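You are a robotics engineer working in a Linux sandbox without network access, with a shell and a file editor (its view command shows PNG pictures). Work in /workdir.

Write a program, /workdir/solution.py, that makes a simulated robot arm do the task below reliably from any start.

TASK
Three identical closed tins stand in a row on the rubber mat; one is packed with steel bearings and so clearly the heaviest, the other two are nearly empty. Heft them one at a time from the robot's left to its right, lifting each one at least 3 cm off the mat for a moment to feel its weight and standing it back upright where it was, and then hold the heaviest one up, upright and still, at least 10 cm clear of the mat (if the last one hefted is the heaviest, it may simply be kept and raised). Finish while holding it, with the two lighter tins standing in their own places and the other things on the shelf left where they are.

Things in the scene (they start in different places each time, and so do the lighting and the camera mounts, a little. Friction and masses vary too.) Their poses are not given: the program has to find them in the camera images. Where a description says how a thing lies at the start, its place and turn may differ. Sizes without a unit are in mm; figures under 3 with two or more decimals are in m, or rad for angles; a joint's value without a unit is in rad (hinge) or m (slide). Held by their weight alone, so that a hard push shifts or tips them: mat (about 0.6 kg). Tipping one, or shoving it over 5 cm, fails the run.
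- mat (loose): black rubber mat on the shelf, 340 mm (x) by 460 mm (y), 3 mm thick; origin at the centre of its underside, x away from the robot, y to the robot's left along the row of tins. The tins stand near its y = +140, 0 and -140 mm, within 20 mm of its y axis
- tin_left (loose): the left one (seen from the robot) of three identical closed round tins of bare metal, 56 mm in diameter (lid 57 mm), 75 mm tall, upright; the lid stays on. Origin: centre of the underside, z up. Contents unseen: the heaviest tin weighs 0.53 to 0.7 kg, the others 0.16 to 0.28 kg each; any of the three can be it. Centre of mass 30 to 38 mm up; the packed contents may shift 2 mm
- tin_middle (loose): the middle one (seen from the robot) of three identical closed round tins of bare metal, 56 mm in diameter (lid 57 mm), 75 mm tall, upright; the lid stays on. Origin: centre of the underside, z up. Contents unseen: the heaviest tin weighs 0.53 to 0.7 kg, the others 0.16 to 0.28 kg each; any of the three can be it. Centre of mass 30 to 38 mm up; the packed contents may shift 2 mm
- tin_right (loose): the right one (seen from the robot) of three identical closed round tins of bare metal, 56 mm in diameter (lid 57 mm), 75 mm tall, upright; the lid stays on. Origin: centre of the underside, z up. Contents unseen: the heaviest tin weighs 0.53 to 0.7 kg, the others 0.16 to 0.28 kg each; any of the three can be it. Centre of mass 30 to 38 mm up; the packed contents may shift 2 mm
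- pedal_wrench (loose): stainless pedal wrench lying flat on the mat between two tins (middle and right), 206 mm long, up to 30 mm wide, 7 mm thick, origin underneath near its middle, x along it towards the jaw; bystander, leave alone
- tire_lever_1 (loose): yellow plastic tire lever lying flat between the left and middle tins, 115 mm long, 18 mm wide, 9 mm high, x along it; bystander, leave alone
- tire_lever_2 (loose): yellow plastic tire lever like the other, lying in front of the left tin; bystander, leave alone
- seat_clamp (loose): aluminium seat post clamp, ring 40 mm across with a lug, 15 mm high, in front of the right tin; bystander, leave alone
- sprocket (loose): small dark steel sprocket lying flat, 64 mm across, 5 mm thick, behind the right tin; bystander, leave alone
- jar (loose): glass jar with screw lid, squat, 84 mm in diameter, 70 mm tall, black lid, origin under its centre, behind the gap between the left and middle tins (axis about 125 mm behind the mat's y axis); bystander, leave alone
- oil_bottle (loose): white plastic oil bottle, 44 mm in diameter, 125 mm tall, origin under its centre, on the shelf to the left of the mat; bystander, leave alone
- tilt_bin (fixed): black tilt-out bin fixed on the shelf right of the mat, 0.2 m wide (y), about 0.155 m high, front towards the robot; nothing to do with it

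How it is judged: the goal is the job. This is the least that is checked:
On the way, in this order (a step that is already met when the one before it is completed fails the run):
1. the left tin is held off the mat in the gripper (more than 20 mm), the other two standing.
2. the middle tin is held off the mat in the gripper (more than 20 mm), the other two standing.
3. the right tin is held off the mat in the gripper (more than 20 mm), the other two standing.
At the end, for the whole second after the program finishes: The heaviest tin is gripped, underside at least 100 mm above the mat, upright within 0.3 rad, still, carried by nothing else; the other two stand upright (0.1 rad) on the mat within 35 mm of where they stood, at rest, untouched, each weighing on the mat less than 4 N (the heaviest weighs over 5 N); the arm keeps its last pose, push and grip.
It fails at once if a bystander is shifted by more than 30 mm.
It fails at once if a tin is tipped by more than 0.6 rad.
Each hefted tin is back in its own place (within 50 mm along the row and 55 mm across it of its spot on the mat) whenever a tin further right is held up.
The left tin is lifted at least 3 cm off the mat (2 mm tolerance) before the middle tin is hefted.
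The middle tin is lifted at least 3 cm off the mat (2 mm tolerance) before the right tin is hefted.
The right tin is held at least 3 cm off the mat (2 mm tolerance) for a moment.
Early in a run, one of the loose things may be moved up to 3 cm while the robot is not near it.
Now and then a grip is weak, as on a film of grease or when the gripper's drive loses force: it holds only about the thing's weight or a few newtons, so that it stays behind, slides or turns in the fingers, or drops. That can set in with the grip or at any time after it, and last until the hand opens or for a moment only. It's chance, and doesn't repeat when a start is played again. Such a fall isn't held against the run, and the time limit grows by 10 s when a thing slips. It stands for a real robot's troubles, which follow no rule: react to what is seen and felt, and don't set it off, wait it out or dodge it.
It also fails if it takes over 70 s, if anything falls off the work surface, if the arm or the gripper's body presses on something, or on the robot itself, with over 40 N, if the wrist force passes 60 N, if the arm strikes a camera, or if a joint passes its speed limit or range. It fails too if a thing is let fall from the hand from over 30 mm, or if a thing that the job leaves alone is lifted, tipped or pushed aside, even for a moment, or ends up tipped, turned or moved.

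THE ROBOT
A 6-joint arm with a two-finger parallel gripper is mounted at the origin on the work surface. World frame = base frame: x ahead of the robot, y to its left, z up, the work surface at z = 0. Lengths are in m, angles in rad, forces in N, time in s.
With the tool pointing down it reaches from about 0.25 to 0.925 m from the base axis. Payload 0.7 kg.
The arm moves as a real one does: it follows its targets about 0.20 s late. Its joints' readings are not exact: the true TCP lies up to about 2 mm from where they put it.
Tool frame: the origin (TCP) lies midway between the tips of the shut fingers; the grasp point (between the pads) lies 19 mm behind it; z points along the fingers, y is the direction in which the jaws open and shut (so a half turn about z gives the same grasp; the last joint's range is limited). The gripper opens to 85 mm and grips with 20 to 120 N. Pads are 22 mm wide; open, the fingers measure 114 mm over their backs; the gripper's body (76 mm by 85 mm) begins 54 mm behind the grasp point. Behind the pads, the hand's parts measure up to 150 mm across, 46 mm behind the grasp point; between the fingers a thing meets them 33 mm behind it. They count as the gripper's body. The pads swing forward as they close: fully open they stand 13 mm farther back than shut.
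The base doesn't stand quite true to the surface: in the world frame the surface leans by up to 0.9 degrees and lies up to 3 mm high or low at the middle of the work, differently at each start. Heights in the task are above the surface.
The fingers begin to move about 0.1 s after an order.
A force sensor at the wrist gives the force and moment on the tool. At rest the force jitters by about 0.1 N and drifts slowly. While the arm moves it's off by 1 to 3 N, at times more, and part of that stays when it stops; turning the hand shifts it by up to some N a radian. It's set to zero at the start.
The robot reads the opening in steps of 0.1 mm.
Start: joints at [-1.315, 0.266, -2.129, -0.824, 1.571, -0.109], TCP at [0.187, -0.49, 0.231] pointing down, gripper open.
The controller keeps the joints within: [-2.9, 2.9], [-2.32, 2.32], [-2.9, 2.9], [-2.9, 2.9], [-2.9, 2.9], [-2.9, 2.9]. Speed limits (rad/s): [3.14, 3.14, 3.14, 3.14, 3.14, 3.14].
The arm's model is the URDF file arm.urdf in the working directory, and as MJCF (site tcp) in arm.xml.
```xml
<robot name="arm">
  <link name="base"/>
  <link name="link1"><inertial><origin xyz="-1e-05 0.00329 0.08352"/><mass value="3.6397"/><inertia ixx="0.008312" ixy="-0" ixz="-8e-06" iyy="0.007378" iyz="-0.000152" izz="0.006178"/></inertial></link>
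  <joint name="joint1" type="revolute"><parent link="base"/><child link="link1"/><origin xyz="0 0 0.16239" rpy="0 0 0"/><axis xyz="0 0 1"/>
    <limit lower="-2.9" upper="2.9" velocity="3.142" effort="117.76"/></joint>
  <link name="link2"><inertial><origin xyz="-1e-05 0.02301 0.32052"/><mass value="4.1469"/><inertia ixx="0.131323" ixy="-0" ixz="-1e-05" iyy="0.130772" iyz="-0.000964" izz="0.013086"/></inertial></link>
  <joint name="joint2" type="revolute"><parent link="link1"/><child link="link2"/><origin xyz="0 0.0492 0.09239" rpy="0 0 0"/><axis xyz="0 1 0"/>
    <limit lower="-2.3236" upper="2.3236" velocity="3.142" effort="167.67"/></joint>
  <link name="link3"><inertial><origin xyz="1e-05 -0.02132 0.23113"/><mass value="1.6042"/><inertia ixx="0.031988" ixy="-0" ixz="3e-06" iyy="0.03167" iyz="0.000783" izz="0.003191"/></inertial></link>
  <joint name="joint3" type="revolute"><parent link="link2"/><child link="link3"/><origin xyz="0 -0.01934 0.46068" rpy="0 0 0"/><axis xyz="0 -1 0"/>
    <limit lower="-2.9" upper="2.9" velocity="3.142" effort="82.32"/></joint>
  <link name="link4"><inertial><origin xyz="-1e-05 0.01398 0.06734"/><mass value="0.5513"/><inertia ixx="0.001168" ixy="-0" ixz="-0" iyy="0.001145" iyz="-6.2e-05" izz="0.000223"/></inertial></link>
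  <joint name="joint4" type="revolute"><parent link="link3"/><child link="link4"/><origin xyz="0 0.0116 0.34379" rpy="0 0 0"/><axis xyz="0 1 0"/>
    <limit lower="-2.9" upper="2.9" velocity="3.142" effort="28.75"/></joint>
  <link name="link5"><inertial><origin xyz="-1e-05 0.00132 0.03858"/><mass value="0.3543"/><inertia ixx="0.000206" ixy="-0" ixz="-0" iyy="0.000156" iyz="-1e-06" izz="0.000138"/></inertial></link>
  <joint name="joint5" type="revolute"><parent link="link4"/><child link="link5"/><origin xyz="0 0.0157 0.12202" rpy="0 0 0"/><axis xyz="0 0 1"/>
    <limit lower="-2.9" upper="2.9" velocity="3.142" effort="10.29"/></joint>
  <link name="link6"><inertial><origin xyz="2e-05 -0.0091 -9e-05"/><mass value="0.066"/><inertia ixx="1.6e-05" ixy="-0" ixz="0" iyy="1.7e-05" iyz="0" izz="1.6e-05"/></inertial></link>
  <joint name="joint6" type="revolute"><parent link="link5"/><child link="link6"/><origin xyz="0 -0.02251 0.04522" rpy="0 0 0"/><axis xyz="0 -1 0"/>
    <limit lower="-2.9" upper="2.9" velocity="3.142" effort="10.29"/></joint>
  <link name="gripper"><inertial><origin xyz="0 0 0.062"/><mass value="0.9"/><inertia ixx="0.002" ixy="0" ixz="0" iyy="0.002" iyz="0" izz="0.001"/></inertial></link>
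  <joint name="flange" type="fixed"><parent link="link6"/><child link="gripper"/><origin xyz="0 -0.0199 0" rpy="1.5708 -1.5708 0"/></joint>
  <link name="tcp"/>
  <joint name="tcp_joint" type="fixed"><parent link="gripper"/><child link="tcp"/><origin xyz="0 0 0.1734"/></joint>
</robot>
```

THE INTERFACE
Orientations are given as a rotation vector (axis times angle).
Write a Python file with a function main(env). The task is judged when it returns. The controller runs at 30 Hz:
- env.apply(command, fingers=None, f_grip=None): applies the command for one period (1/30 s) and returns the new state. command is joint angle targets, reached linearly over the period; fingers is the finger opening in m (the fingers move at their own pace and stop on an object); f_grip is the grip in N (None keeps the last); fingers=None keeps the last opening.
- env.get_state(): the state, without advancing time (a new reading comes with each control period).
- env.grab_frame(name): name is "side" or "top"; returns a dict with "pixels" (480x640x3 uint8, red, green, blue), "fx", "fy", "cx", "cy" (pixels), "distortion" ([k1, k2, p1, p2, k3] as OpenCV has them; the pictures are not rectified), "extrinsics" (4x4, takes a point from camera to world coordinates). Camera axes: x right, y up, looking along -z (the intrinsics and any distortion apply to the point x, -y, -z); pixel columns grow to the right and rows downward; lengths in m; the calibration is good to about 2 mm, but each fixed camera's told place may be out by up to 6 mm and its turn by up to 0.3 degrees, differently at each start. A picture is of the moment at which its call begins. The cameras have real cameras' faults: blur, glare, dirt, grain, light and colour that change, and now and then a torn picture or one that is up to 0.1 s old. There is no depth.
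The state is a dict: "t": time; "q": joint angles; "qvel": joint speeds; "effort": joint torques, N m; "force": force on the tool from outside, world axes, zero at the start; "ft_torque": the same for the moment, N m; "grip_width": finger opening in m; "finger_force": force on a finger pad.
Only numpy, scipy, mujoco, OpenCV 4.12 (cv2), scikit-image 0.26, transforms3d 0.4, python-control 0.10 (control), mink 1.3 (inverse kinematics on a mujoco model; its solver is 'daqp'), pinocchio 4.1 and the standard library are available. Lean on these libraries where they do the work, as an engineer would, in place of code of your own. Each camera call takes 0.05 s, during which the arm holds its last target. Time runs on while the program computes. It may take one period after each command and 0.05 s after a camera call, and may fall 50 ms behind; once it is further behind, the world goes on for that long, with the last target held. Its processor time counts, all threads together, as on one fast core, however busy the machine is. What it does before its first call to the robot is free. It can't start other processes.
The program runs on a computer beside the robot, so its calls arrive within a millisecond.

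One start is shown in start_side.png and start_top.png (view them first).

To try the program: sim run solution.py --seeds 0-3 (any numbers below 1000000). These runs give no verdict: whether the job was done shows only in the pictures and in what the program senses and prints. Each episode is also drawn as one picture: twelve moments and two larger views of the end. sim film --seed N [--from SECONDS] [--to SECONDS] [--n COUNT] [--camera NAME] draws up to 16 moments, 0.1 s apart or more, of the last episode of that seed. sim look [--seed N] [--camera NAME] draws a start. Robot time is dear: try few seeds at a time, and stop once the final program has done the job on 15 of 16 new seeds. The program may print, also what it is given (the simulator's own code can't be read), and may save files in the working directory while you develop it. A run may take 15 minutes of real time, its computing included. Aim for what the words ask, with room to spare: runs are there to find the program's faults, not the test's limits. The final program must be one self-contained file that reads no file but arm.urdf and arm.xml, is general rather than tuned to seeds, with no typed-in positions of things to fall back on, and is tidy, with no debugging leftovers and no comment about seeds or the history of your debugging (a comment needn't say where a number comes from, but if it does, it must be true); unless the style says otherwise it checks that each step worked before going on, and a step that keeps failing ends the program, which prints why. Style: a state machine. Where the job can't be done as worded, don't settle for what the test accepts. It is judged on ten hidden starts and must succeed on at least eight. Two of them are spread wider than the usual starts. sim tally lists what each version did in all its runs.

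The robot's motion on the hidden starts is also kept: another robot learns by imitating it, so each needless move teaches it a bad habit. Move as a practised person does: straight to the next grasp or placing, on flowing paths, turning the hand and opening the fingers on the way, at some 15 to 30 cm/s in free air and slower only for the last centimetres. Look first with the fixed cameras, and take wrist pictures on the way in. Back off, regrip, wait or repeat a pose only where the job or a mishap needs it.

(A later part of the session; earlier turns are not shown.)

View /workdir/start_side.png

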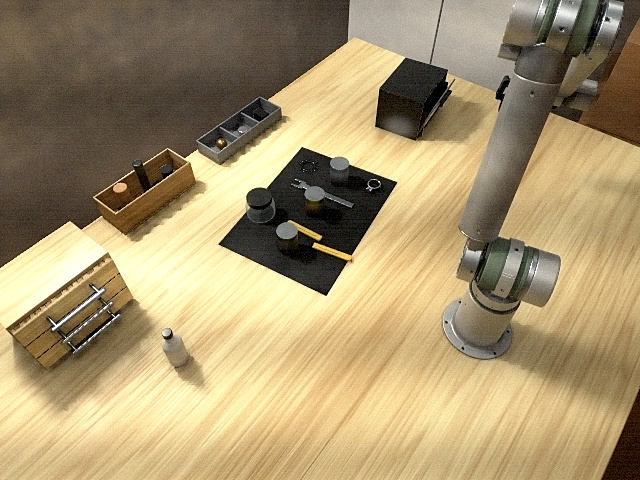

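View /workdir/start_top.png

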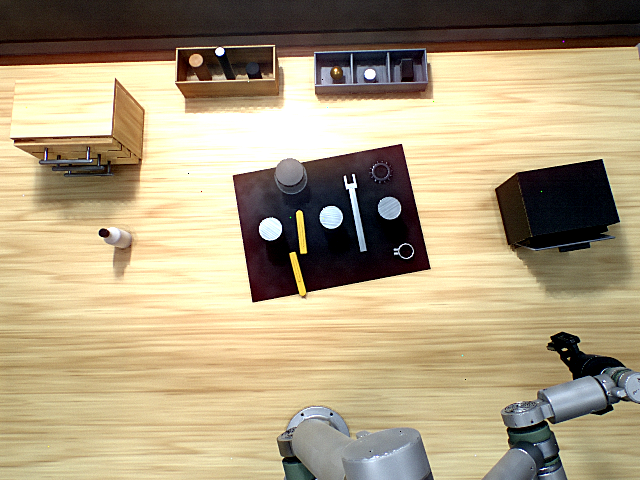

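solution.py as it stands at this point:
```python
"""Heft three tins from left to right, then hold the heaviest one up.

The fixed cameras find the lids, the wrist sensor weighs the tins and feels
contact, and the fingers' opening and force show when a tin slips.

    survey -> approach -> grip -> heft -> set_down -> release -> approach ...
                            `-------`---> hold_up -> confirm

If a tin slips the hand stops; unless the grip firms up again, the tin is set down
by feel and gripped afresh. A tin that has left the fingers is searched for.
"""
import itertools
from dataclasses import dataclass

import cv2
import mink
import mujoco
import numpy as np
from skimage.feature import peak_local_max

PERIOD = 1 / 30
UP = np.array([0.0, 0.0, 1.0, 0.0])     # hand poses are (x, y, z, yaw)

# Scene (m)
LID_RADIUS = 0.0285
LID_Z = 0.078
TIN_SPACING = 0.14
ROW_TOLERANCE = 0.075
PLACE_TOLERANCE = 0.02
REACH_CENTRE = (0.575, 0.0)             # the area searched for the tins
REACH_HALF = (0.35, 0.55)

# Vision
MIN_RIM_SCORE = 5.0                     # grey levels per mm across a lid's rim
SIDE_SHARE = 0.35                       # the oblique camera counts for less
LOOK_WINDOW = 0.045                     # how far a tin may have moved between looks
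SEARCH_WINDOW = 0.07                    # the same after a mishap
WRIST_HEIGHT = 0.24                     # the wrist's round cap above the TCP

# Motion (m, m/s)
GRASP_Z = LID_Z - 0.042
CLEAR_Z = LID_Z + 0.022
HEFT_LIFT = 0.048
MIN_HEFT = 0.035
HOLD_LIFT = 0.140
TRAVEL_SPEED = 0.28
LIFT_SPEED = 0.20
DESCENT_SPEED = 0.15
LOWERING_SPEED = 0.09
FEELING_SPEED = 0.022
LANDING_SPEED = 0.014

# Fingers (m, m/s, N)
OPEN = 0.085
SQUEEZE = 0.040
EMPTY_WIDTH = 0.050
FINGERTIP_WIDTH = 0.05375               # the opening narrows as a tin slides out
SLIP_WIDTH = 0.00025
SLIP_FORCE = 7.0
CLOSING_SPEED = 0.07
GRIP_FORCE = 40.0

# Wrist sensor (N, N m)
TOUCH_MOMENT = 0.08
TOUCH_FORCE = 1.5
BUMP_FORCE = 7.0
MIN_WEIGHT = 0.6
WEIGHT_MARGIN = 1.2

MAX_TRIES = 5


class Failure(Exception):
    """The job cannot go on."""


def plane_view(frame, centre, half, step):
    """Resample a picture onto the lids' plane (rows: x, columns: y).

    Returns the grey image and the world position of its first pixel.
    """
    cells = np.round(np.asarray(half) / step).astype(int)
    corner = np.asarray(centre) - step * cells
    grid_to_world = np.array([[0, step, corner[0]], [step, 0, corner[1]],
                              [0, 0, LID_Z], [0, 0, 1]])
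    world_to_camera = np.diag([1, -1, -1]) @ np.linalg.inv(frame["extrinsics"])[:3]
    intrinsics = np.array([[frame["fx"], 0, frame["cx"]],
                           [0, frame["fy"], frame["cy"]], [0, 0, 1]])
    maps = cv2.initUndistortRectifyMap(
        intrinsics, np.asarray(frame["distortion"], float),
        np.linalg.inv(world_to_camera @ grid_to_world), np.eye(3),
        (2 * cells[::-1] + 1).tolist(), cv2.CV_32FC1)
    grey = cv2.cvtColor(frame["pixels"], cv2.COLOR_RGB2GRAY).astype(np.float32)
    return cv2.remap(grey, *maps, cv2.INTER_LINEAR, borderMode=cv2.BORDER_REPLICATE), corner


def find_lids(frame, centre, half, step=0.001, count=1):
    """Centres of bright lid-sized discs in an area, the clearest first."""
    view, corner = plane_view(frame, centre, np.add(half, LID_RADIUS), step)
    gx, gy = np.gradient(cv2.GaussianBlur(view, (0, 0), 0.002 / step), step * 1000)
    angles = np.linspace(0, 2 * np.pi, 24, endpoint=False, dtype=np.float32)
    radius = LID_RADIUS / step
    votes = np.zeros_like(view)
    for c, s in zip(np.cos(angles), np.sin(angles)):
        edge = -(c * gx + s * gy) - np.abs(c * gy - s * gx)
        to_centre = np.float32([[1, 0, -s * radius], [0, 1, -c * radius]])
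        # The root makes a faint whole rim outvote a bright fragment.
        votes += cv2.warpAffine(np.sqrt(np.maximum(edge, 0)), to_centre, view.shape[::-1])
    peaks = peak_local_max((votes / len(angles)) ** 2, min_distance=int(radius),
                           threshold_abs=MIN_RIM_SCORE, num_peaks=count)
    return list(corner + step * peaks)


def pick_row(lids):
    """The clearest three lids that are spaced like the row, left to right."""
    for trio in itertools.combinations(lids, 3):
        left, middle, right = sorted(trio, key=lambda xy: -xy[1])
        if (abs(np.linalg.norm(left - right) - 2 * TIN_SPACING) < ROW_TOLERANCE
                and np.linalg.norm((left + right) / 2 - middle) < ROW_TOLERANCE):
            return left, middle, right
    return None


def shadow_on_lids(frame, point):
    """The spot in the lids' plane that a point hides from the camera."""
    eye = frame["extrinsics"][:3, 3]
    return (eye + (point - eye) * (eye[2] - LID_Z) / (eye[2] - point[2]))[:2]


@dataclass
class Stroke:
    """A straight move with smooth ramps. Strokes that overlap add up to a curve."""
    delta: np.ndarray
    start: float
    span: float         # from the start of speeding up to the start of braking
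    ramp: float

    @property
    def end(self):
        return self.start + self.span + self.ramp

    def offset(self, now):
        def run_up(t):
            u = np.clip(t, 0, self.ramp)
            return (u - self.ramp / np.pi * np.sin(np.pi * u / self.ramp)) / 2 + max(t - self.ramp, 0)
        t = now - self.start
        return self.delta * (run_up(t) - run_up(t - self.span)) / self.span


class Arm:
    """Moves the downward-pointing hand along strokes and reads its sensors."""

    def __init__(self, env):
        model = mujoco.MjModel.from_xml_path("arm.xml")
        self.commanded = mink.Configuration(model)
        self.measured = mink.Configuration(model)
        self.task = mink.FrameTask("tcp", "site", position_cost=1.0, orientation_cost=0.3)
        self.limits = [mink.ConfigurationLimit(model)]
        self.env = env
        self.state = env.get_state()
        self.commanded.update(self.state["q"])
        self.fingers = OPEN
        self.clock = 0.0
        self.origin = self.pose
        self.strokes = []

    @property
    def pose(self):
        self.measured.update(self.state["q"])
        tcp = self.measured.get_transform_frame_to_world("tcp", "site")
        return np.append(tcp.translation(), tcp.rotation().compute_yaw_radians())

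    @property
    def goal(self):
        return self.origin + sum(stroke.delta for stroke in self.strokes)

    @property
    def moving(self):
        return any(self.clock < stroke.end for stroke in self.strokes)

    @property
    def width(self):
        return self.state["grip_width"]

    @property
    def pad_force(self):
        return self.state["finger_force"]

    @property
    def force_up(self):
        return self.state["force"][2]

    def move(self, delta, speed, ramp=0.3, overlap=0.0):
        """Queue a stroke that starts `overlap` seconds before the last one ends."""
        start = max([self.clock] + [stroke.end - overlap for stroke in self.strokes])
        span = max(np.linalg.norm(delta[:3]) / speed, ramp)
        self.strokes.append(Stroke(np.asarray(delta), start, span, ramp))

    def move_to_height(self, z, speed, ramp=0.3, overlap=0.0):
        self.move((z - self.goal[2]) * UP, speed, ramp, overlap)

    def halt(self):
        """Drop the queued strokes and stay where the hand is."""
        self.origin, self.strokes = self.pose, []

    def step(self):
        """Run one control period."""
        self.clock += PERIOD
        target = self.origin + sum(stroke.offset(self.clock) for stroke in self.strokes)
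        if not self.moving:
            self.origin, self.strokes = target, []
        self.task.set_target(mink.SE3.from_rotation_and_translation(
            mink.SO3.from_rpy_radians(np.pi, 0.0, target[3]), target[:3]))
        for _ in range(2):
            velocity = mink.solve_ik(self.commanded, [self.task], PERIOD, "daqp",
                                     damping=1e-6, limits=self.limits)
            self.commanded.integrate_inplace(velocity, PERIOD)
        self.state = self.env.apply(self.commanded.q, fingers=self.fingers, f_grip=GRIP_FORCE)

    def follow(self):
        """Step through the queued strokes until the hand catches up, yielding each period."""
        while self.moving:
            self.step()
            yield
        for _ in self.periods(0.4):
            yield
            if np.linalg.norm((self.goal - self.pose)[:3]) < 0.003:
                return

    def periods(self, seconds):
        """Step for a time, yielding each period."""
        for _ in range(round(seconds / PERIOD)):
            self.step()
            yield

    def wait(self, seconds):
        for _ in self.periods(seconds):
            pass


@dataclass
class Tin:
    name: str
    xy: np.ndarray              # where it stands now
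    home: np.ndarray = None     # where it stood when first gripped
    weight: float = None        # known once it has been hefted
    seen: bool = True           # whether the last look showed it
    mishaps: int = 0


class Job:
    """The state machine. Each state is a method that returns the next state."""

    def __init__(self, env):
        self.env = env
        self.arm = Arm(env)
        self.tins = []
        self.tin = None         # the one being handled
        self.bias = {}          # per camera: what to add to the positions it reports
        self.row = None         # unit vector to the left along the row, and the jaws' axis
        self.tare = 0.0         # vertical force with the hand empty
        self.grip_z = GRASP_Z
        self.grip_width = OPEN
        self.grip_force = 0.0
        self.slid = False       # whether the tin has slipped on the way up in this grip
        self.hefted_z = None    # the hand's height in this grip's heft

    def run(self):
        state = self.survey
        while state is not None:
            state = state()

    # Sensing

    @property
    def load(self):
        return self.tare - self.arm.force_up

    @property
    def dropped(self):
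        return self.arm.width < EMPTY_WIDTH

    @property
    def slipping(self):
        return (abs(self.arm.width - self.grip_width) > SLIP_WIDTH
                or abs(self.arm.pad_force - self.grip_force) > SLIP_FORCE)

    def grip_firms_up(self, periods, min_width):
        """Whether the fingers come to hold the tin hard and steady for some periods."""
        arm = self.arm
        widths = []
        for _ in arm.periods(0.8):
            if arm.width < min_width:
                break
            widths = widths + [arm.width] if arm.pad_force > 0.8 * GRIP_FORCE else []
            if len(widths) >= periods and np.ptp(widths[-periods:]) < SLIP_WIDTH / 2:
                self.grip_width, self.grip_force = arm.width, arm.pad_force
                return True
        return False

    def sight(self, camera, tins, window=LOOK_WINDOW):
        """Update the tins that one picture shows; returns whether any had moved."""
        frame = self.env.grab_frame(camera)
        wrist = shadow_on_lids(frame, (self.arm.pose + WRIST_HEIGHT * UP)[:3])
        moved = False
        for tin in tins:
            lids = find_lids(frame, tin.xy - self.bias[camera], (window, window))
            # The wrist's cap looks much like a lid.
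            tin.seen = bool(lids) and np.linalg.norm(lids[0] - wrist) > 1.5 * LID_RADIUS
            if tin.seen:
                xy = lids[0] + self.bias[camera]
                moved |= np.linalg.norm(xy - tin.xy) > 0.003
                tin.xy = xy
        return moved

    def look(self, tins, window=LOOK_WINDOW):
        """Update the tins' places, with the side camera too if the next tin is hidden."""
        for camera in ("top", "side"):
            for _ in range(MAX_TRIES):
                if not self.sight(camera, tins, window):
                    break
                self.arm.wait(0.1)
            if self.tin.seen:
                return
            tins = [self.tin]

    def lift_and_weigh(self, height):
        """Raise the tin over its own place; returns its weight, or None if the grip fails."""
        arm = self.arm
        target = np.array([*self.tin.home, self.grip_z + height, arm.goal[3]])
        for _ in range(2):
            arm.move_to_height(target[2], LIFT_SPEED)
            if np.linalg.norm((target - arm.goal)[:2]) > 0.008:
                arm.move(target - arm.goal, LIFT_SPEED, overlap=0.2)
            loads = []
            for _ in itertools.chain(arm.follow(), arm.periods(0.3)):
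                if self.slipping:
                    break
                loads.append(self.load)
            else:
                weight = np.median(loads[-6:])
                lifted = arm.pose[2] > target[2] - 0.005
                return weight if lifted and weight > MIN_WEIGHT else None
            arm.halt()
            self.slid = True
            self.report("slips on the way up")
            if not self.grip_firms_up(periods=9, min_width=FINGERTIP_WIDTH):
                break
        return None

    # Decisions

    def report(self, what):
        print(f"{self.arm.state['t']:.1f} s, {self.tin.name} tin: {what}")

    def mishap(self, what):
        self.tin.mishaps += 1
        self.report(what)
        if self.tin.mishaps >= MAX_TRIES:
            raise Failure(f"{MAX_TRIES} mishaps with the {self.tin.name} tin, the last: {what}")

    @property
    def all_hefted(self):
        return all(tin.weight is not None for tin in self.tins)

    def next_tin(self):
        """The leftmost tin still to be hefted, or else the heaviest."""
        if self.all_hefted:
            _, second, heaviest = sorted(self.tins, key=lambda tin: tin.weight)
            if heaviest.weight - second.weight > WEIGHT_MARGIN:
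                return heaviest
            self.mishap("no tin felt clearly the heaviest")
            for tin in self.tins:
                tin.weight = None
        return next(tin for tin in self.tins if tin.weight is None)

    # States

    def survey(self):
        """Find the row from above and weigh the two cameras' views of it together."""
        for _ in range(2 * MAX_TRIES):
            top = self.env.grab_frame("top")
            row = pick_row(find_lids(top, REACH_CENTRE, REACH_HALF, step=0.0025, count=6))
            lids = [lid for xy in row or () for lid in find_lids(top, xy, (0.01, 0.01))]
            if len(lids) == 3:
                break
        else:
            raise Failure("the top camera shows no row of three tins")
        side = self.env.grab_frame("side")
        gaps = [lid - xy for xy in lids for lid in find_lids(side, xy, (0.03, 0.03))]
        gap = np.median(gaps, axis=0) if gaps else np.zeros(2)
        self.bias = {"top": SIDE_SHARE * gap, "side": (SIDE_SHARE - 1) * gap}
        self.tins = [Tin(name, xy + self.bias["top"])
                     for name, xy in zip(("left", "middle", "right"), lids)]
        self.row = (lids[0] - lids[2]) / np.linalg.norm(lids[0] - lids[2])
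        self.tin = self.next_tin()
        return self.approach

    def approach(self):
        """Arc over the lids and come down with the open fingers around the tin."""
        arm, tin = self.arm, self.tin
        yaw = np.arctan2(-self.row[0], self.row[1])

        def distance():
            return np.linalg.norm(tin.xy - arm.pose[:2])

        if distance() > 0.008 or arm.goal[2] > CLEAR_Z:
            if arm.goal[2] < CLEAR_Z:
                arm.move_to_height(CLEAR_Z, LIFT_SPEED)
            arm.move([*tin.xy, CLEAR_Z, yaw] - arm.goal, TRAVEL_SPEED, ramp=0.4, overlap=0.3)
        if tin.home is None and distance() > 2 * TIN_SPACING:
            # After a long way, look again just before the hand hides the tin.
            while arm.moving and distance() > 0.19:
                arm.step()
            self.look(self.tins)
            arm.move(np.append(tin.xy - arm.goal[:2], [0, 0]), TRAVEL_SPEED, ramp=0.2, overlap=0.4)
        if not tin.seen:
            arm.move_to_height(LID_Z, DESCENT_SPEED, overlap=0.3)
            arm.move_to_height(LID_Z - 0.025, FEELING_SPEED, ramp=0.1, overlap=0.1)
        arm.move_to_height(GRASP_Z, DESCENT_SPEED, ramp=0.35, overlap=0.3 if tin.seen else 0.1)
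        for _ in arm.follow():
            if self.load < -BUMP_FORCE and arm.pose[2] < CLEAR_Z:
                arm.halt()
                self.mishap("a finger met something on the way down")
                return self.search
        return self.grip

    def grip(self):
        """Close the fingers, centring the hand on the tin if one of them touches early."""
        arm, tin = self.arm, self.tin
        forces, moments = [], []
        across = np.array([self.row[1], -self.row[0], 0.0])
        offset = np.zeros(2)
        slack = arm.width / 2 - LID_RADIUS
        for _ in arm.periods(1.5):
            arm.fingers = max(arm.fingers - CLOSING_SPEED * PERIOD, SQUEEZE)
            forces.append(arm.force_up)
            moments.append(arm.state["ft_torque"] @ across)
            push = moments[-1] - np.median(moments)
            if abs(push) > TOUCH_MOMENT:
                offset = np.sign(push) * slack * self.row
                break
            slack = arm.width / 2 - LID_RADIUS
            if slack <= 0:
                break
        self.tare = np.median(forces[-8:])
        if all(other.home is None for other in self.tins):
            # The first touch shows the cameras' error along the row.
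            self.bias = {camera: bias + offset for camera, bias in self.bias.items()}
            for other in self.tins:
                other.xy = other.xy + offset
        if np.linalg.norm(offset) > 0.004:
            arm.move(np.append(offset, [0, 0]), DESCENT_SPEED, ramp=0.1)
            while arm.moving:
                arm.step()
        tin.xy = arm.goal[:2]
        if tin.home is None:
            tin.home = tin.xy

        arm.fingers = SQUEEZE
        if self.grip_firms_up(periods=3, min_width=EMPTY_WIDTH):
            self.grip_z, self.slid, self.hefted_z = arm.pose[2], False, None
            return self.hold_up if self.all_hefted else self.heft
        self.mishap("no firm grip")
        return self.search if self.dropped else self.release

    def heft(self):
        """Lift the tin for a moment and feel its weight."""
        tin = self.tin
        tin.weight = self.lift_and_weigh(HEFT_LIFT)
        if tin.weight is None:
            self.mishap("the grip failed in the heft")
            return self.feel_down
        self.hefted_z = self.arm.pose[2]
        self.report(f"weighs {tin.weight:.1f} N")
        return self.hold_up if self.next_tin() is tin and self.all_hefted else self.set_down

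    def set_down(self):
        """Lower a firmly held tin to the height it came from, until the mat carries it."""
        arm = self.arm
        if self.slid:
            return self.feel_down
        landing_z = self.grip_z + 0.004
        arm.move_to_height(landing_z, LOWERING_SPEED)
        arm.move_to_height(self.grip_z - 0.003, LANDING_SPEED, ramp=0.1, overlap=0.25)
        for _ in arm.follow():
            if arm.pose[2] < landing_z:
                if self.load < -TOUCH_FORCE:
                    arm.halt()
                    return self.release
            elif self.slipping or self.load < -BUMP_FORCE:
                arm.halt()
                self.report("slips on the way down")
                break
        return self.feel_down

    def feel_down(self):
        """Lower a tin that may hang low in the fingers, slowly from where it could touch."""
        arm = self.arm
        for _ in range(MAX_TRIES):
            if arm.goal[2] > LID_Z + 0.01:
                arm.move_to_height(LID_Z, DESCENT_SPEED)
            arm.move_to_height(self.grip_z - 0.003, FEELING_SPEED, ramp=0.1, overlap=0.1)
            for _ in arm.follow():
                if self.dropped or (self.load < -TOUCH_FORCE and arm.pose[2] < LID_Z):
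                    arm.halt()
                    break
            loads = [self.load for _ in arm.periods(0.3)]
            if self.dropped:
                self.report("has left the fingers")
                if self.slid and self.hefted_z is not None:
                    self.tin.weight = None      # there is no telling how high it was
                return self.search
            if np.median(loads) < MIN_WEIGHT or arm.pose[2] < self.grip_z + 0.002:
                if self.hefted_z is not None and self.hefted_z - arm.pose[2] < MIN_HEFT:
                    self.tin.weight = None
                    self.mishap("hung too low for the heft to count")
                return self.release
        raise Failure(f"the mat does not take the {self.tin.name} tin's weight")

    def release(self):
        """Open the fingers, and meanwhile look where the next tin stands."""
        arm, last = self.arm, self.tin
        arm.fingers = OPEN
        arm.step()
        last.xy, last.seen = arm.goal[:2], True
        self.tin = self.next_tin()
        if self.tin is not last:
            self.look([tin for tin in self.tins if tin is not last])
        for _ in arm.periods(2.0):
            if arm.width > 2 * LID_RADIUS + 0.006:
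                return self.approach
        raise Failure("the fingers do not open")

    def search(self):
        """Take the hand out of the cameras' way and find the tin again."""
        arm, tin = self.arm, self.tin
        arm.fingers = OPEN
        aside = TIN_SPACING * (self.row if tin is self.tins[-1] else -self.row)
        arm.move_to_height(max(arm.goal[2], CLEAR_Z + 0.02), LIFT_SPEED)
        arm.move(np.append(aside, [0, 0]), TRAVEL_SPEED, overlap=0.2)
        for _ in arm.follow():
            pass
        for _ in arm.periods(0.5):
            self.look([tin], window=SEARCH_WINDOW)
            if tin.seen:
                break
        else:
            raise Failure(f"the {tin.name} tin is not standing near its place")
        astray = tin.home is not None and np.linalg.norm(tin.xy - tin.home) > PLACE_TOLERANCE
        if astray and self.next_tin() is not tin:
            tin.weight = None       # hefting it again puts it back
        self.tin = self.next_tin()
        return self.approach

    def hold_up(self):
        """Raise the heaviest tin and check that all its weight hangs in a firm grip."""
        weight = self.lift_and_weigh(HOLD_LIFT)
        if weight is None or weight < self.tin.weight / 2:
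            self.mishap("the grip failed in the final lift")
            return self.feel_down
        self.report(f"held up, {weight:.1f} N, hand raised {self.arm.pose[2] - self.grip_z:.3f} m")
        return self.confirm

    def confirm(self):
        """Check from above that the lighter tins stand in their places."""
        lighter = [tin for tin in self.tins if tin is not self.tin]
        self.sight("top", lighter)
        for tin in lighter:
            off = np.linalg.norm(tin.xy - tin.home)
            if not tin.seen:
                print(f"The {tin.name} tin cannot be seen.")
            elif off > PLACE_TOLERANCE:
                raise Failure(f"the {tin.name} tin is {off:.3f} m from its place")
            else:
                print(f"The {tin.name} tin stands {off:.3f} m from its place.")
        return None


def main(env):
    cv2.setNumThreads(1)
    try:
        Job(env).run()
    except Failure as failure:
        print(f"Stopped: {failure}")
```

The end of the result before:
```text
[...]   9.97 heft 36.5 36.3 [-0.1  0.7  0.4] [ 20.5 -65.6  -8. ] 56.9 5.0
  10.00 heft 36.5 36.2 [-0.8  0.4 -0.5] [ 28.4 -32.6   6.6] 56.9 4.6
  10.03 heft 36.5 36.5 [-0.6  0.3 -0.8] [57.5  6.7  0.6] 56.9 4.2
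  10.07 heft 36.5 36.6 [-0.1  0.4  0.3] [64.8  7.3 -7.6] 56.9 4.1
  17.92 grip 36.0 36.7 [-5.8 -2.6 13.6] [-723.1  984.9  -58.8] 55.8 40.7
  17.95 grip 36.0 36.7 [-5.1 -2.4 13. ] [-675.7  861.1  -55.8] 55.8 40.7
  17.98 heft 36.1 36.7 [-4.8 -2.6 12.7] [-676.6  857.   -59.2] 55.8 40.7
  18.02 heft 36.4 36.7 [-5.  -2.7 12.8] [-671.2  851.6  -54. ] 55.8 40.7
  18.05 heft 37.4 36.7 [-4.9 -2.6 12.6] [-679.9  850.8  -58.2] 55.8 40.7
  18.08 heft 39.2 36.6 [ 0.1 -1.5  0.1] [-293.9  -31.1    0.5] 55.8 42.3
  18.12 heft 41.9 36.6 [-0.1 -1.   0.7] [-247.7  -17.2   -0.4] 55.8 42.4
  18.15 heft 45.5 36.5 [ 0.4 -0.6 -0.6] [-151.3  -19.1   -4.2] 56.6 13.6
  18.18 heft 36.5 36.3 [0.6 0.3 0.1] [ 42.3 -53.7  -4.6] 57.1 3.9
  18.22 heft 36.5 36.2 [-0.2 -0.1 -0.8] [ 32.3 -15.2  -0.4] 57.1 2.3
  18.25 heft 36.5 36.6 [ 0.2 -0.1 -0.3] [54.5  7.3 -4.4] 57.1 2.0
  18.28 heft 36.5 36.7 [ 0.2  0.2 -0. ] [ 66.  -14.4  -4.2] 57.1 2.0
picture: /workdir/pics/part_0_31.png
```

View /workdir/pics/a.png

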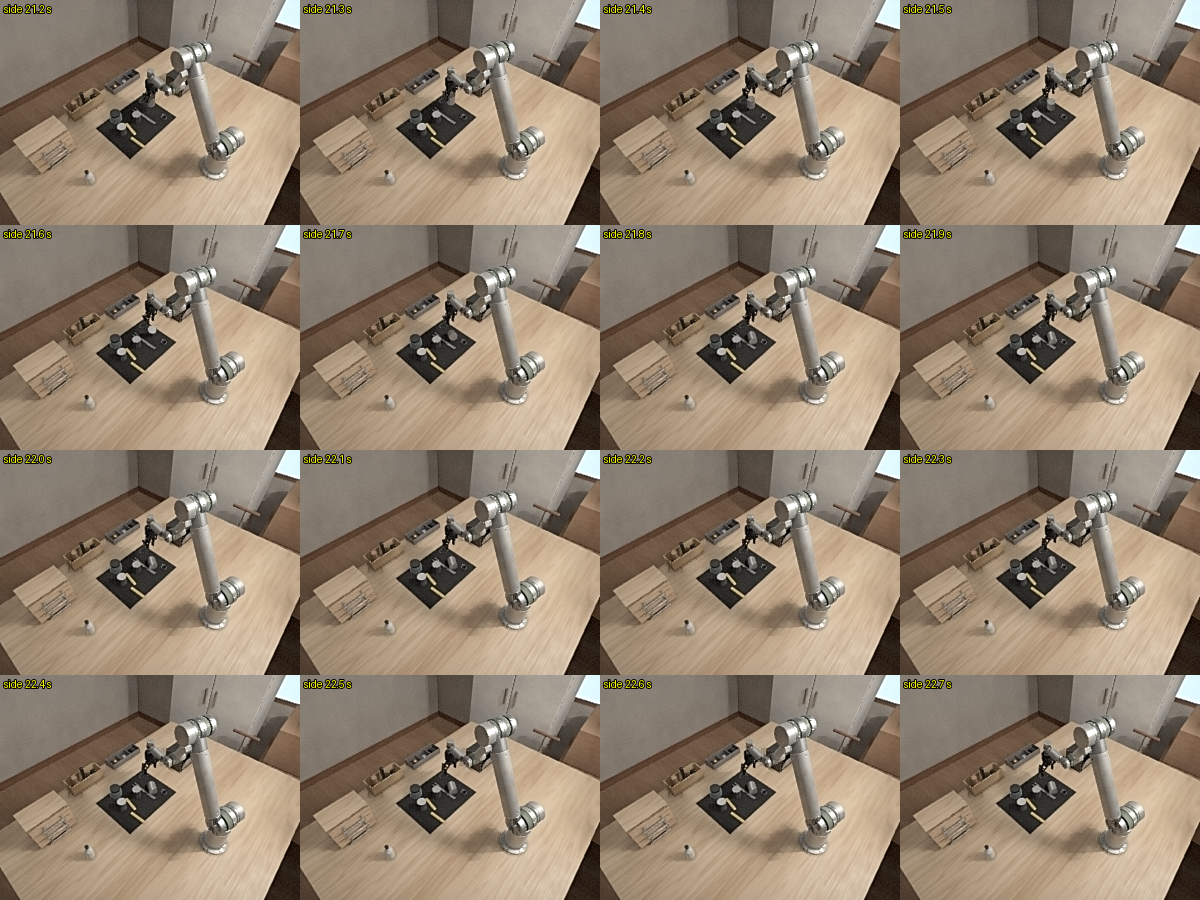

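```bash
cd /workdir; python3 - <<'E'
s=open('solution.py').read()
def rep(a,b):
    global s
    assert s.count(a)==1,a
    s=s.replace(a,b)
rep("EMPTY_WIDTH = 0.050","EMPTY_WIDTH = 0.044")
rep("MAX_TRIES = 5\n","MAX_TRIES = 5\nBLIND_REGRIPS = 2                       # then the tin is looked at again\n")
rep("""+ 0.006:
                return self.approach
""","""+ 0.006:
                stuck = self.tin is last and last.mishaps > BLIND_REGRIPS
                return self.search if stuck else self.approach
""")
rep("for _ in arm.periods(0.5):\n            self.look","for _ in arm.periods(0.3):\n            self.look")
open('solution.py','w').write(s)
E
sed -n '/^class Job/,$p' solution.py; sim run solution.py --seeds 100-107 | grep -v drawn
```

```text
class Job:
    """The state machine. Each state is a method that returns the next state."""

    def __init__(self, env):
        self.env = env
        self.arm = Arm(env)
        self.tins = []
        self.tin = None         # the one being handled
        self.bias = {}          # per camera: what to add to the positions it reports
        self.row = None         # unit vector to the left along the row, and the jaws' axis
        self.tare = 0.0         # vertical force with the hand empty
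        self.grip_z = GRASP_Z
        self.grip_width = OPEN
        self.grip_force = 0.0
        self.slid = False       # whether the tin has slipped on the way up in this grip
        self.hefted_z = None    # the hand's height in this grip's heft

    def run(self):
        state = self.survey
        while state is not None:
            state = state()

    # Sensing

    @property
    def load(self):
        return self.tare - self.arm.force_up

    @property
    def dropped(self):
        return self.arm.width < EMPTY_WIDTH

    @property
    def slipping(self):
        return (abs(self.arm.width - self.grip_width) > SLIP_WIDTH
                or abs(self.arm.pad_force - self.grip_force) > SLIP_FORCE)

    def grip_firms_up(self, periods, min_width):
        """Whether the fingers come to hold the tin hard and steady for some periods."""
        arm = self.arm
        widths = []
        for _ in arm.periods(0.8):
            if arm.width < min_width:
                break
            widths = widths + [arm.width] if arm.pad_force > 0.8 * GRIP_FORCE else []
            if len(widths) >= periods and np.ptp(widths[-periods:]) < SLIP_WIDTH / 2:
                self.grip_width, self.grip_force = arm.width, arm.pad_force
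                return True
        return False

    def sight(self, camera, tins, window=LOOK_WINDOW):
        """Update the tins that one picture shows; returns whether any had moved."""
        frame = self.env.grab_frame(camera)
        wrist = shadow_on_lids(frame, (self.arm.pose + WRIST_HEIGHT * UP)[:3])
        moved = False
        for tin in tins:
            lids = find_lids(frame, tin.xy - self.bias[camera], (window, window))
            # The wrist's cap looks much like a lid.
            tin.seen = bool(lids) and np.linalg.norm(lids[0] - wrist) > 1.5 * LID_RADIUS
            if tin.seen:
                xy = lids[0] + self.bias[camera]
                moved |= np.linalg.norm(xy - tin.xy) > 0.003
                tin.xy = xy
        return moved

    def look(self, tins, window=LOOK_WINDOW):
        """Update the tins' places, with the side camera too if the next tin is hidden."""
        for camera in ("top", "side"):
            for _ in range(MAX_TRIES):
                if not self.sight(camera, tins, window):
                    break
                self.arm.wait(0.1)
            if self.tin.seen:
                return
            tins = [self.tin]

    def lift_and_weigh(self, height):
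        """Raise the tin over its own place; returns its weight, or None if the grip fails."""
        arm = self.arm
        target = np.array([*self.tin.home, self.grip_z + height, arm.goal[3]])
        for _ in range(2):
            arm.move_to_height(target[2], LIFT_SPEED)
            if np.linalg.norm((target - arm.goal)[:2]) > 0.008:
                arm.move(target - arm.goal, LIFT_SPEED, overlap=0.2)
            loads = []
            for _ in itertools.chain(arm.follow(), arm.periods(0.3)):
                if self.slipping:
                    break
                loads.append(self.load)
            else:
                weight = np.median(loads[-6:])
                lifted = arm.pose[2] > target[2] - 0.005
                return weight if lifted and weight > MIN_WEIGHT else None
            arm.halt()
            self.slid = True
            self.report("slips on the way up")
            if not self.grip_firms_up(periods=9, min_width=FINGERTIP_WIDTH):
                break
        return None

    # Decisions

    def report(self, what):
        print(f"{self.arm.state['t']:.1f} s, {self.tin.name} tin: {what}")

    def mishap(self, what):
        self.tin.mishaps += 1
        self.report(what)
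        if self.tin.mishaps >= MAX_TRIES:
            raise Failure(f"{MAX_TRIES} mishaps with the {self.tin.name} tin, the last: {what}")

    @property
    def all_hefted(self):
        return all(tin.weight is not None for tin in self.tins)

    def next_tin(self):
        """The leftmost tin still to be hefted, or else the heaviest."""
        if self.all_hefted:
            _, second, heaviest = sorted(self.tins, key=lambda tin: tin.weight)
            if heaviest.weight - second.weight > WEIGHT_MARGIN:
                return heaviest
            self.mishap("no tin felt clearly the heaviest")
            for tin in self.tins:
                tin.weight = None
        return next(tin for tin in self.tins if tin.weight is None)

    # States

    def survey(self):
        """Find the row from above and weigh the two cameras' views of it together."""
        for _ in range(2 * MAX_TRIES):
            top = self.env.grab_frame("top")
            row = pick_row(find_lids(top, REACH_CENTRE, REACH_HALF, step=0.0025, count=6))
            lids = [lid for xy in row or () for lid in find_lids(top, xy, (0.01, 0.01))]
            if len(lids) == 3:
                break
        else:
            raise Failure("the top camera shows no row of three tins")
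        side = self.env.grab_frame("side")
        gaps = [lid - xy for xy in lids for lid in find_lids(side, xy, (0.03, 0.03))]
        gap = np.median(gaps, axis=0) if gaps else np.zeros(2)
        self.bias = {"top": SIDE_SHARE * gap, "side": (SIDE_SHARE - 1) * gap}
        self.tins = [Tin(name, xy + self.bias["top"])
                     for name, xy in zip(("left", "middle", "right"), lids)]
        self.row = (lids[0] - lids[2]) / np.linalg.norm(lids[0] - lids[2])
        self.tin = self.next_tin()
        return self.approach

    def approach(self):
        """Arc over the lids and come down with the open fingers around the tin."""
        arm, tin = self.arm, self.tin
        yaw = np.arctan2(-self.row[0], self.row[1])

        def distance():
            return np.linalg.norm(tin.xy - arm.pose[:2])

        if distance() > 0.008 or arm.goal[2] > CLEAR_Z:
            if arm.goal[2] < CLEAR_Z:
                arm.move_to_height(CLEAR_Z, LIFT_SPEED)
            arm.move([*tin.xy, CLEAR_Z, yaw] - arm.goal, TRAVEL_SPEED, ramp=0.4, overlap=0.3)
        if tin.home is None and distance() > 2 * TIN_SPACING:
            # After a long way, look again just before the hand hides the tin.
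            while arm.moving and distance() > 0.19:
                arm.step()
            self.look(self.tins)
            arm.move(np.append(tin.xy - arm.goal[:2], [0, 0]), TRAVEL_SPEED, ramp=0.2, overlap=0.4)
        if not tin.seen:
            arm.move_to_height(LID_Z, DESCENT_SPEED, overlap=0.3)
            arm.move_to_height(LID_Z - 0.025, FEELING_SPEED, ramp=0.1, overlap=0.1)
        arm.move_to_height(GRASP_Z, DESCENT_SPEED, ramp=0.35, overlap=0.3 if tin.seen else 0.1)
        for _ in arm.follow():
            if self.load < -BUMP_FORCE and arm.pose[2] < CLEAR_Z:
                arm.halt()
                self.mishap("a finger met something on the way down")
                return self.search
        return self.grip

    def grip(self):
        """Close the fingers, centring the hand on the tin if one of them touches early."""
        arm, tin = self.arm, self.tin
        forces, moments = [], []
        across = np.array([self.row[1], -self.row[0], 0.0])
        offset = np.zeros(2)
        slack = arm.width / 2 - LID_RADIUS
        for _ in arm.periods(1.5):
            arm.fingers = max(arm.fingers - CLOSING_SPEED * PERIOD, SQUEEZE)
            forces.append(arm.force_up)
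            moments.append(arm.state["ft_torque"] @ across)
            push = moments[-1] - np.median(moments)
            if abs(push) > TOUCH_MOMENT:
                offset = np.sign(push) * slack * self.row
                break
            slack = arm.width / 2 - LID_RADIUS
            if slack <= 0:
                break
        self.tare = np.median(forces[-8:])
        if all(other.home is None for other in self.tins):
            # The first touch shows the cameras' error along the row.
            self.bias = {camera: bias + offset for camera, bias in self.bias.items()}
            for other in self.tins:
                other.xy = other.xy + offset
        if np.linalg.norm(offset) > 0.004:
            arm.move(np.append(offset, [0, 0]), DESCENT_SPEED, ramp=0.1)
            while arm.moving:
                arm.step()
        tin.xy = arm.goal[:2]
        if tin.home is None:
            tin.home = tin.xy

        arm.fingers = SQUEEZE
        if self.grip_firms_up(periods=3, min_width=EMPTY_WIDTH):
            self.grip_z, self.slid, self.hefted_z = arm.pose[2], False, None
            return self.hold_up if self.all_hefted else self.heft
        self.mishap("no firm grip")
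        return self.search if self.dropped else self.release

    def heft(self):
        """Lift the tin for a moment and feel its weight."""
        tin = self.tin
        tin.weight = self.lift_and_weigh(HEFT_LIFT)
        if tin.weight is None:
            self.mishap("the grip failed in the heft")
            return self.feel_down
        self.hefted_z = self.arm.pose[2]
        self.report(f"weighs {tin.weight:.1f} N")
        return self.hold_up if self.next_tin() is tin and self.all_hefted else self.set_down

    def set_down(self):
        """Lower a firmly held tin to the height it came from, until the mat carries it."""
        arm = self.arm
        if self.slid:
            return self.feel_down
        landing_z = self.grip_z + 0.004
        arm.move_to_height(landing_z, LOWERING_SPEED)
        arm.move_to_height(self.grip_z - 0.003, LANDING_SPEED, ramp=0.1, overlap=0.25)
        for _ in arm.follow():
            if arm.pose[2] < landing_z:
                if self.load < -TOUCH_FORCE:
                    arm.halt()
                    return self.release
            elif self.slipping or self.load < -BUMP_FORCE:
                arm.halt()
                self.report("slips on the way down")
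                break
        return self.feel_down

    def feel_down(self):
        """Lower a tin that may hang low in the fingers, slowly from where it could touch."""
        arm = self.arm
        for _ in range(MAX_TRIES):
            if arm.goal[2] > LID_Z + 0.01:
                arm.move_to_height(LID_Z, DESCENT_SPEED)
            arm.move_to_height(self.grip_z - 0.003, FEELING_SPEED, ramp=0.1, overlap=0.1)
            for _ in arm.follow():
                if self.dropped or (self.load < -TOUCH_FORCE and arm.pose[2] < LID_Z):
                    arm.halt()
                    break
            loads = [self.load for _ in arm.periods(0.3)]
            if self.dropped:
                self.report("has left the fingers")
                if self.slid and self.hefted_z is not None:
                    self.tin.weight = None      # there is no telling how high it was
                return self.search
            if np.median(loads) < MIN_WEIGHT or arm.pose[2] < self.grip_z + 0.002:
                if self.hefted_z is not None and self.hefted_z - arm.pose[2] < MIN_HEFT:
                    self.tin.weight = None
                    self.mishap("hung too low for the heft to count")
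                return self.release
        raise Failure(f"the mat does not take the {self.tin.name} tin's weight")

    def release(self):
        """Open the fingers, and meanwhile look where the next tin stands."""
        arm, last = self.arm, self.tin
        arm.fingers = OPEN
        arm.step()
        last.xy, last.seen = arm.goal[:2], True
        self.tin = self.next_tin()
        if self.tin is not last:
            self.look([tin for tin in self.tins if tin is not last])
        for _ in arm.periods(2.0):
            if arm.width > 2 * LID_RADIUS + 0.006:
                stuck = self.tin is last and last.mishaps > BLIND_REGRIPS
                return self.search if stuck else self.approach
        raise Failure("the fingers do not open")

    def search(self):
        """Take the hand out of the cameras' way and find the tin again."""
        arm, tin = self.arm, self.tin
        arm.fingers = OPEN
        aside = TIN_SPACING * (self.row if tin is self.tins[-1] else -self.row)
        arm.move_to_height(max(arm.goal[2], CLEAR_Z + 0.02), LIFT_SPEED)
        arm.move(np.append(aside, [0, 0]), TRAVEL_SPEED, overlap=0.2)
        for _ in arm.follow():
            pass
        for _ in arm.periods(0.3):
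            self.look([tin], window=SEARCH_WINDOW)
            if tin.seen:
                break
        else:
            raise Failure(f"the {tin.name} tin is not standing near its place")
        astray = tin.home is not None and np.linalg.norm(tin.xy - tin.home) > PLACE_TOLERANCE
        if astray and self.next_tin() is not tin:
            tin.weight = None       # hefting it again puts it back
        self.tin = self.next_tin()
        return self.approach

    def hold_up(self):
        """Raise the heaviest tin and check that all its weight hangs in a firm grip."""
        weight = self.lift_and_weigh(HOLD_LIFT)
        if weight is None or weight < self.tin.weight / 2:
            self.mishap("the grip failed in the final lift")
            return self.feel_down
        self.report(f"held up, {weight:.1f} N, hand raised {self.arm.pose[2] - self.grip_z:.3f} m")
        return self.confirm

    def confirm(self):
        """Check from above that the lighter tins stand in their places."""
        lighter = [tin for tin in self.tins if tin is not self.tin]
        self.sight("top", lighter)
        for tin in lighter:
            off = np.linalg.norm(tin.xy - tin.home)
            if not tin.seen:
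                print(f"The {tin.name} tin cannot be seen.")
            elif off > PLACE_TOLERANCE:
                raise Failure(f"the {tin.name} tin is {off:.3f} m from its place")
            else:
                print(f"The {tin.name} tin stands {off:.3f} m from its place.")
        return None


def main(env):
    cv2.setNumThreads(1)
    try:
        Job(env).run()
    except Failure as failure:
        print(f"Stopped: {failure}")
seed 100: ran (22.78 s)
  peaks (forces smoothed over 0.04 s; joint_speed as a share of its limit): {'wrist_N': 18.84, 'joint_speed': 0.23}
  printed:
    5.5 s, left tin: weighs 7.1 N
    10.6 s, middle tin: weighs 2.4 N
    15.5 s, right tin: weighs 2.7 N
    21.4 s, left tin: held up, 6.9 N, hand raised 0.139 m
    The middle tin stands 0.001 m from its place.
    The right tin stands 0.000 m from its place.
seed 101: ran (22.18 s)
  peaks (forces smoothed over 0.04 s; joint_speed as a share of its limit): {'wrist_N': 15.6, 'joint_speed': 0.22}
  printed:
    5.7 s, left tin: weighs 3.2 N
    10.5 s, middle tin: weighs 6.5 N
    15.4 s, right tin: weighs 1.6 N
    20.8 s, middle tin: held up, 6.5 N, hand raised 0.139 m
    The left tin stands 0.002 m from its place.
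    The right tin stands 0.001 m from its place.
seed 102: ran (22.38 s)
  peaks (forces smoothed over 0.04 s; joint_speed as a share of its limit): {'wrist_N': 17.6, 'joint_speed': 0.22}
  printed:
    5.8 s, left tin: weighs 2.1 N
    10.7 s, middle tin: weighs 5.5 N
    15.6 s, right tin: weighs 2.5 N
    21.0 s, middle tin: held up, 5.6 N, hand raised 0.140 m
    The left tin stands 0.000 m from its place.
    The right tin stands 0.001 m from its place.
seed 103: ran (18.17 s)
  peaks (forces smoothed over 0.04 s; joint_speed as a share of its limit): {'wrist_N': 20.26, 'joint_speed': 0.25}
  printed:
    5.7 s, left tin: weighs 2.0 N
    10.7 s, middle tin: weighs 2.1 N
    15.6 s, right tin: weighs 5.8 N
    16.8 s, right tin: held up, 6.0 N, hand raised 0.139 m
    The left tin stands 0.002 m from its place.
    The middle tin stands 0.001 m from its place.
seed 104: ran (22.58 s)
  peaks (forces smoothed over 0.04 s; joint_speed as a share of its limit): {'wrist_N': 18.29, 'joint_speed': 0.21}
  printed:
    5.5 s, left tin: weighs 6.1 N
    10.4 s, middle tin: weighs 2.8 N
    15.3 s, right tin: weighs 2.0 N
    21.2 s, left tin: held up, 5.8 N, hand raised 0.139 m
    The middle tin stands 0.000 m from its place.
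    The right tin stands 0.001 m from its place.
seed 105: ran (23.08 s)
  peaks (forces smoothed over 0.04 s; joint_speed as a share of its limit): {'wrist_N': 19.43, 'joint_speed': 0.24}
  printed:
    5.9 s, left tin: weighs 6.9 N
    10.8 s, middle tin: weighs 3.0 N
    15.8 s, right tin: weighs 2.5 N
    21.7 s, left tin: held up, 6.5 N, hand raised 0.139 m
    The middle tin stands 0.000 m from its place.
    The right tin stands 0.000 m from its place.
seed 106: ran (22.38 s)
  peaks (forces smoothed over 0.04 s; joint_speed as a share of its limit): {'wrist_N': 21.88, 'joint_speed': 0.21}
  printed:
    5.3 s, left tin: weighs 6.5 N
    10.2 s, middle tin: weighs 2.3 N
    15.1 s, right tin: weighs 2.5 N
    21.0 s, left tin: held up, 6.9 N, hand raised 0.139 m
    The middle tin stands 0.000 m from its place.
    The right tin stands 0.000 m from its place.
seed 107: ran (17.97 s)
  peaks (forces smoothed over 0.04 s; joint_speed as a share of its limit): {'wrist_N': 19.82, 'joint_speed': 0.24}
  printed:
    5.5 s, left tin: weighs 3.0 N
    10.4 s, middle tin: weighs 3.0 N
    15.4 s, right tin: weighs 6.6 N
    16.6 s, right tin: held up, 6.6 N, hand raised 0.139 m
    The left tin stands 0.002 m from its place.
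    The middle tin stands 0.002 m from its place.
8 run
```

```bash
cd /workdir; sim run solution.py --seeds 108-115 | grep -v drawn; sim tally | tail -3; python3 -c "
import cv2,glob,numpy as np
ims=[cv2.imread(glob.glob('pics/film_*_%d.png'%s)[0])[760:1060,700:1100] for s in range(100,116)]
cv2.imwrite('pics/a.png',np.vstack([np.hstack(ims[i:i+4]) for i in range(0,16,4)]))"
```

View /workdir/pics/a.png

```text
seed 108: ran (22.18 s)
  peaks (forces smoothed over 0.04 s; joint_speed as a share of its limit): {'wrist_N': 19.67, 'joint_speed': 0.23}
  printed:
    5.4 s, left tin: weighs 2.0 N
    10.4 s, middle tin: weighs 6.5 N
    15.3 s, right tin: weighs 2.4 N
    20.8 s, middle tin: held up, 6.2 N, hand raised 0.139 m
    The left tin stands 0.001 m from its place.
    The right tin stands 0.001 m from its place.
seed 109: ran (22.42 s)
  peaks (forces smoothed over 0.04 s; joint_speed as a share of its limit): {'wrist_N': 19.49, 'joint_speed': 0.24}
  printed:
    5.7 s, left tin: weighs 3.1 N
    10.6 s, middle tin: weighs 5.4 N
    15.6 s, right tin: weighs 2.5 N
    21.1 s, middle tin: held up, 5.4 N, hand raised 0.139 m
    The left tin stands 0.001 m from its place.
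    The right tin stands 0.001 m from its place.
seed 110: ran (22.38 s)
  peaks (forces smoothed over 0.04 s; joint_speed as a share of its limit): {'wrist_N': 30.77, 'joint_speed': 0.22}
  printed:
    5.8 s, left tin: weighs 2.0 N
    10.7 s, middle tin: weighs 6.6 N
    15.7 s, right tin: weighs 2.6 N
    21.0 s, middle tin: held up, 6.1 N, hand raised 0.139 m
    The left tin stands 0.001 m from its place.
    The right tin stands 0.001 m from its place.
seed 111: ran (22.32 s)
  peaks (forces smoothed over 0.04 s; joint_speed as a share of its limit): {'wrist_N': 16.74, 'joint_speed': 0.22}
  printed:
    5.7 s, left tin: weighs 1.8 N
    10.6 s, middle tin: weighs 6.3 N
    15.5 s, right tin: weighs 2.7 N
    21.0 s, middle tin: held up, 6.0 N, hand raised 0.139 m
    The left tin stands 0.002 m from its place.
    The right tin stands 0.000 m from its place.
seed 112: ran (22.65 s)
  peaks (forces smoothed over 0.04 s; joint_speed as a share of its limit): {'wrist_N': 18.47, 'joint_speed': 0.24}
  printed:
    5.9 s, left tin: weighs 2.6 N
    10.9 s, middle tin: weighs 6.6 N
    15.8 s, right tin: weighs 2.1 N
    21.3 s, middle tin: held up, 6.5 N, hand raised 0.139 m
    The left tin stands 0.001 m from its place.
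    The right tin stands 0.001 m from its place.
seed 113: ran (22.68 s)
  peaks (forces smoothed over 0.04 s; joint_speed as a share of its limit): {'wrist_N': 19.82, 'joint_speed': 0.23}
  printed:
    5.4 s, left tin: weighs 6.3 N
    10.4 s, middle tin: weighs 2.4 N
    15.3 s, right tin: weighs 2.0 N
    21.3 s, left tin: held up, 6.4 N, hand raised 0.139 m
    The middle tin stands 0.001 m from its place.
    The right tin stands 0.002 m from its place.
seed 114: ran (24.95 s)
  peaks (forces smoothed over 0.04 s; joint_speed as a share of its limit): {'wrist_N': 17.68, 'joint_speed': 0.21}
  printed:
    5.5 s, left tin: weighs 2.3 N
    9.4 s, middle tin: slips on the way up
    10.2 s, middle tin: the grip failed in the heft
    13.4 s, middle tin: weighs 6.6 N
    18.2 s, right tin: weighs 2.0 N
    23.6 s, middle tin: held up, 7.1 N, hand raised 0.139 m
    The left tin stands 0.001 m from its place.
    The right tin stands 0.001 m from its place.
seed 115: ran (22.05 s)
  peaks (forces smoothed over 0.04 s; joint_speed as a share of its limit): {'wrist_N': 22.19, 'joint_speed': 0.22}
  printed:
    5.5 s, left tin: weighs 2.4 N
    10.4 s, middle tin: weighs 6.7 N
    15.2 s, right tin: weighs 2.7 N
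    20.7 s, middle tin: held up, 6.7 N, hand raised 0.139 m
    The left tin stands 0.002 m from its place.
    The right tin stands 0.001 m from its place.
8 run
version 6, dev.py: 6 runs, on seeds 20-25; peak wrist force 22 N, highest fall 0 mm, largest shift of a thing to be left alone 140 mm
version 7, inject.py: 3 runs, on seeds 30-32; peak wrist force 32 N, highest fall 70 mm, largest shift of a thing to be left alone 118 mm
version 8, solution.py as it stands: 16 runs, on seeds 100-115; peak wrist force 31 N, highest fall 0 mm, largest shift of a thing to be left alone 140 mm
```

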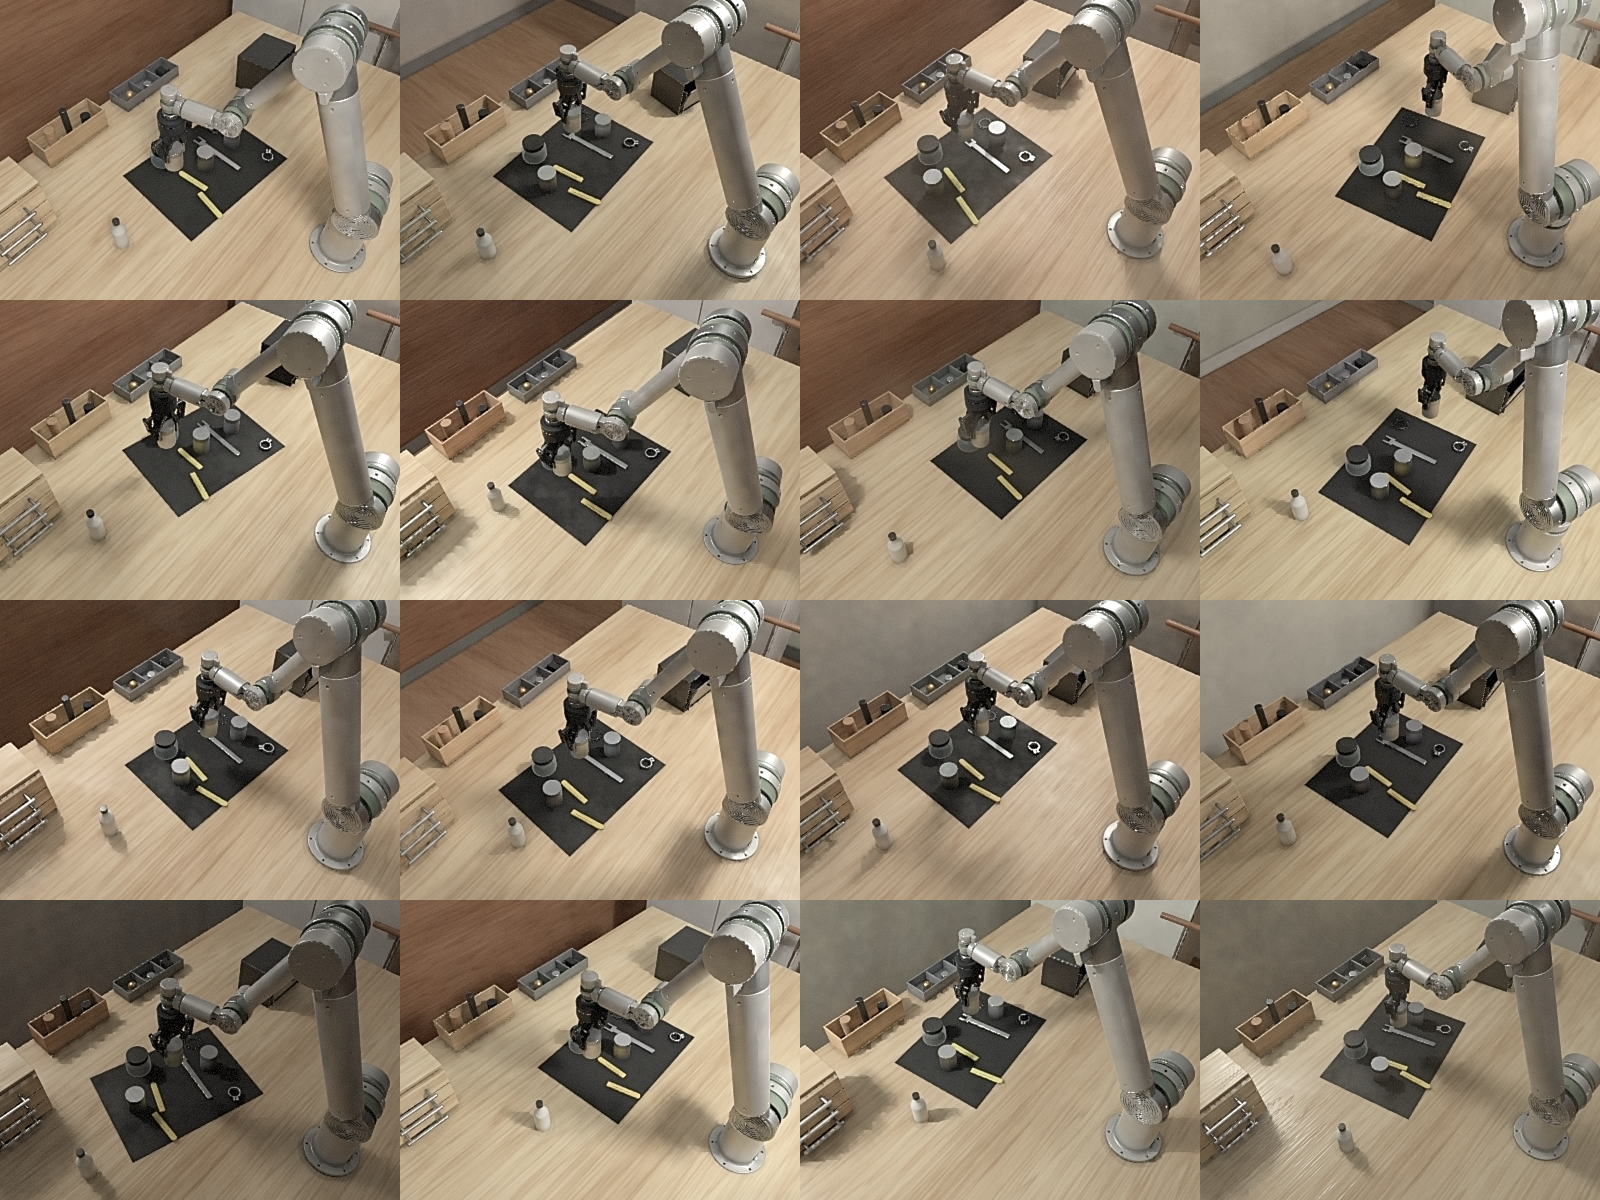

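```bash
cd /workdir; rm -rf cap.py mont.py per.py proto.py plot.py an.py exp.py ev.py dev.py inject.py inj.txt tail.txt data logs old __pycache__; ls; sim tally | tail -1
```

```text
arm.urdf
arm.xml
pics
solution.py
start_side.png
start_top.png
version 8, solution.py as it stands: 16 runs, on seeds 100-115; peak wrist force 31 N, highest fall 0 mm, largest shift of a thing to be left alone 140 mm
```

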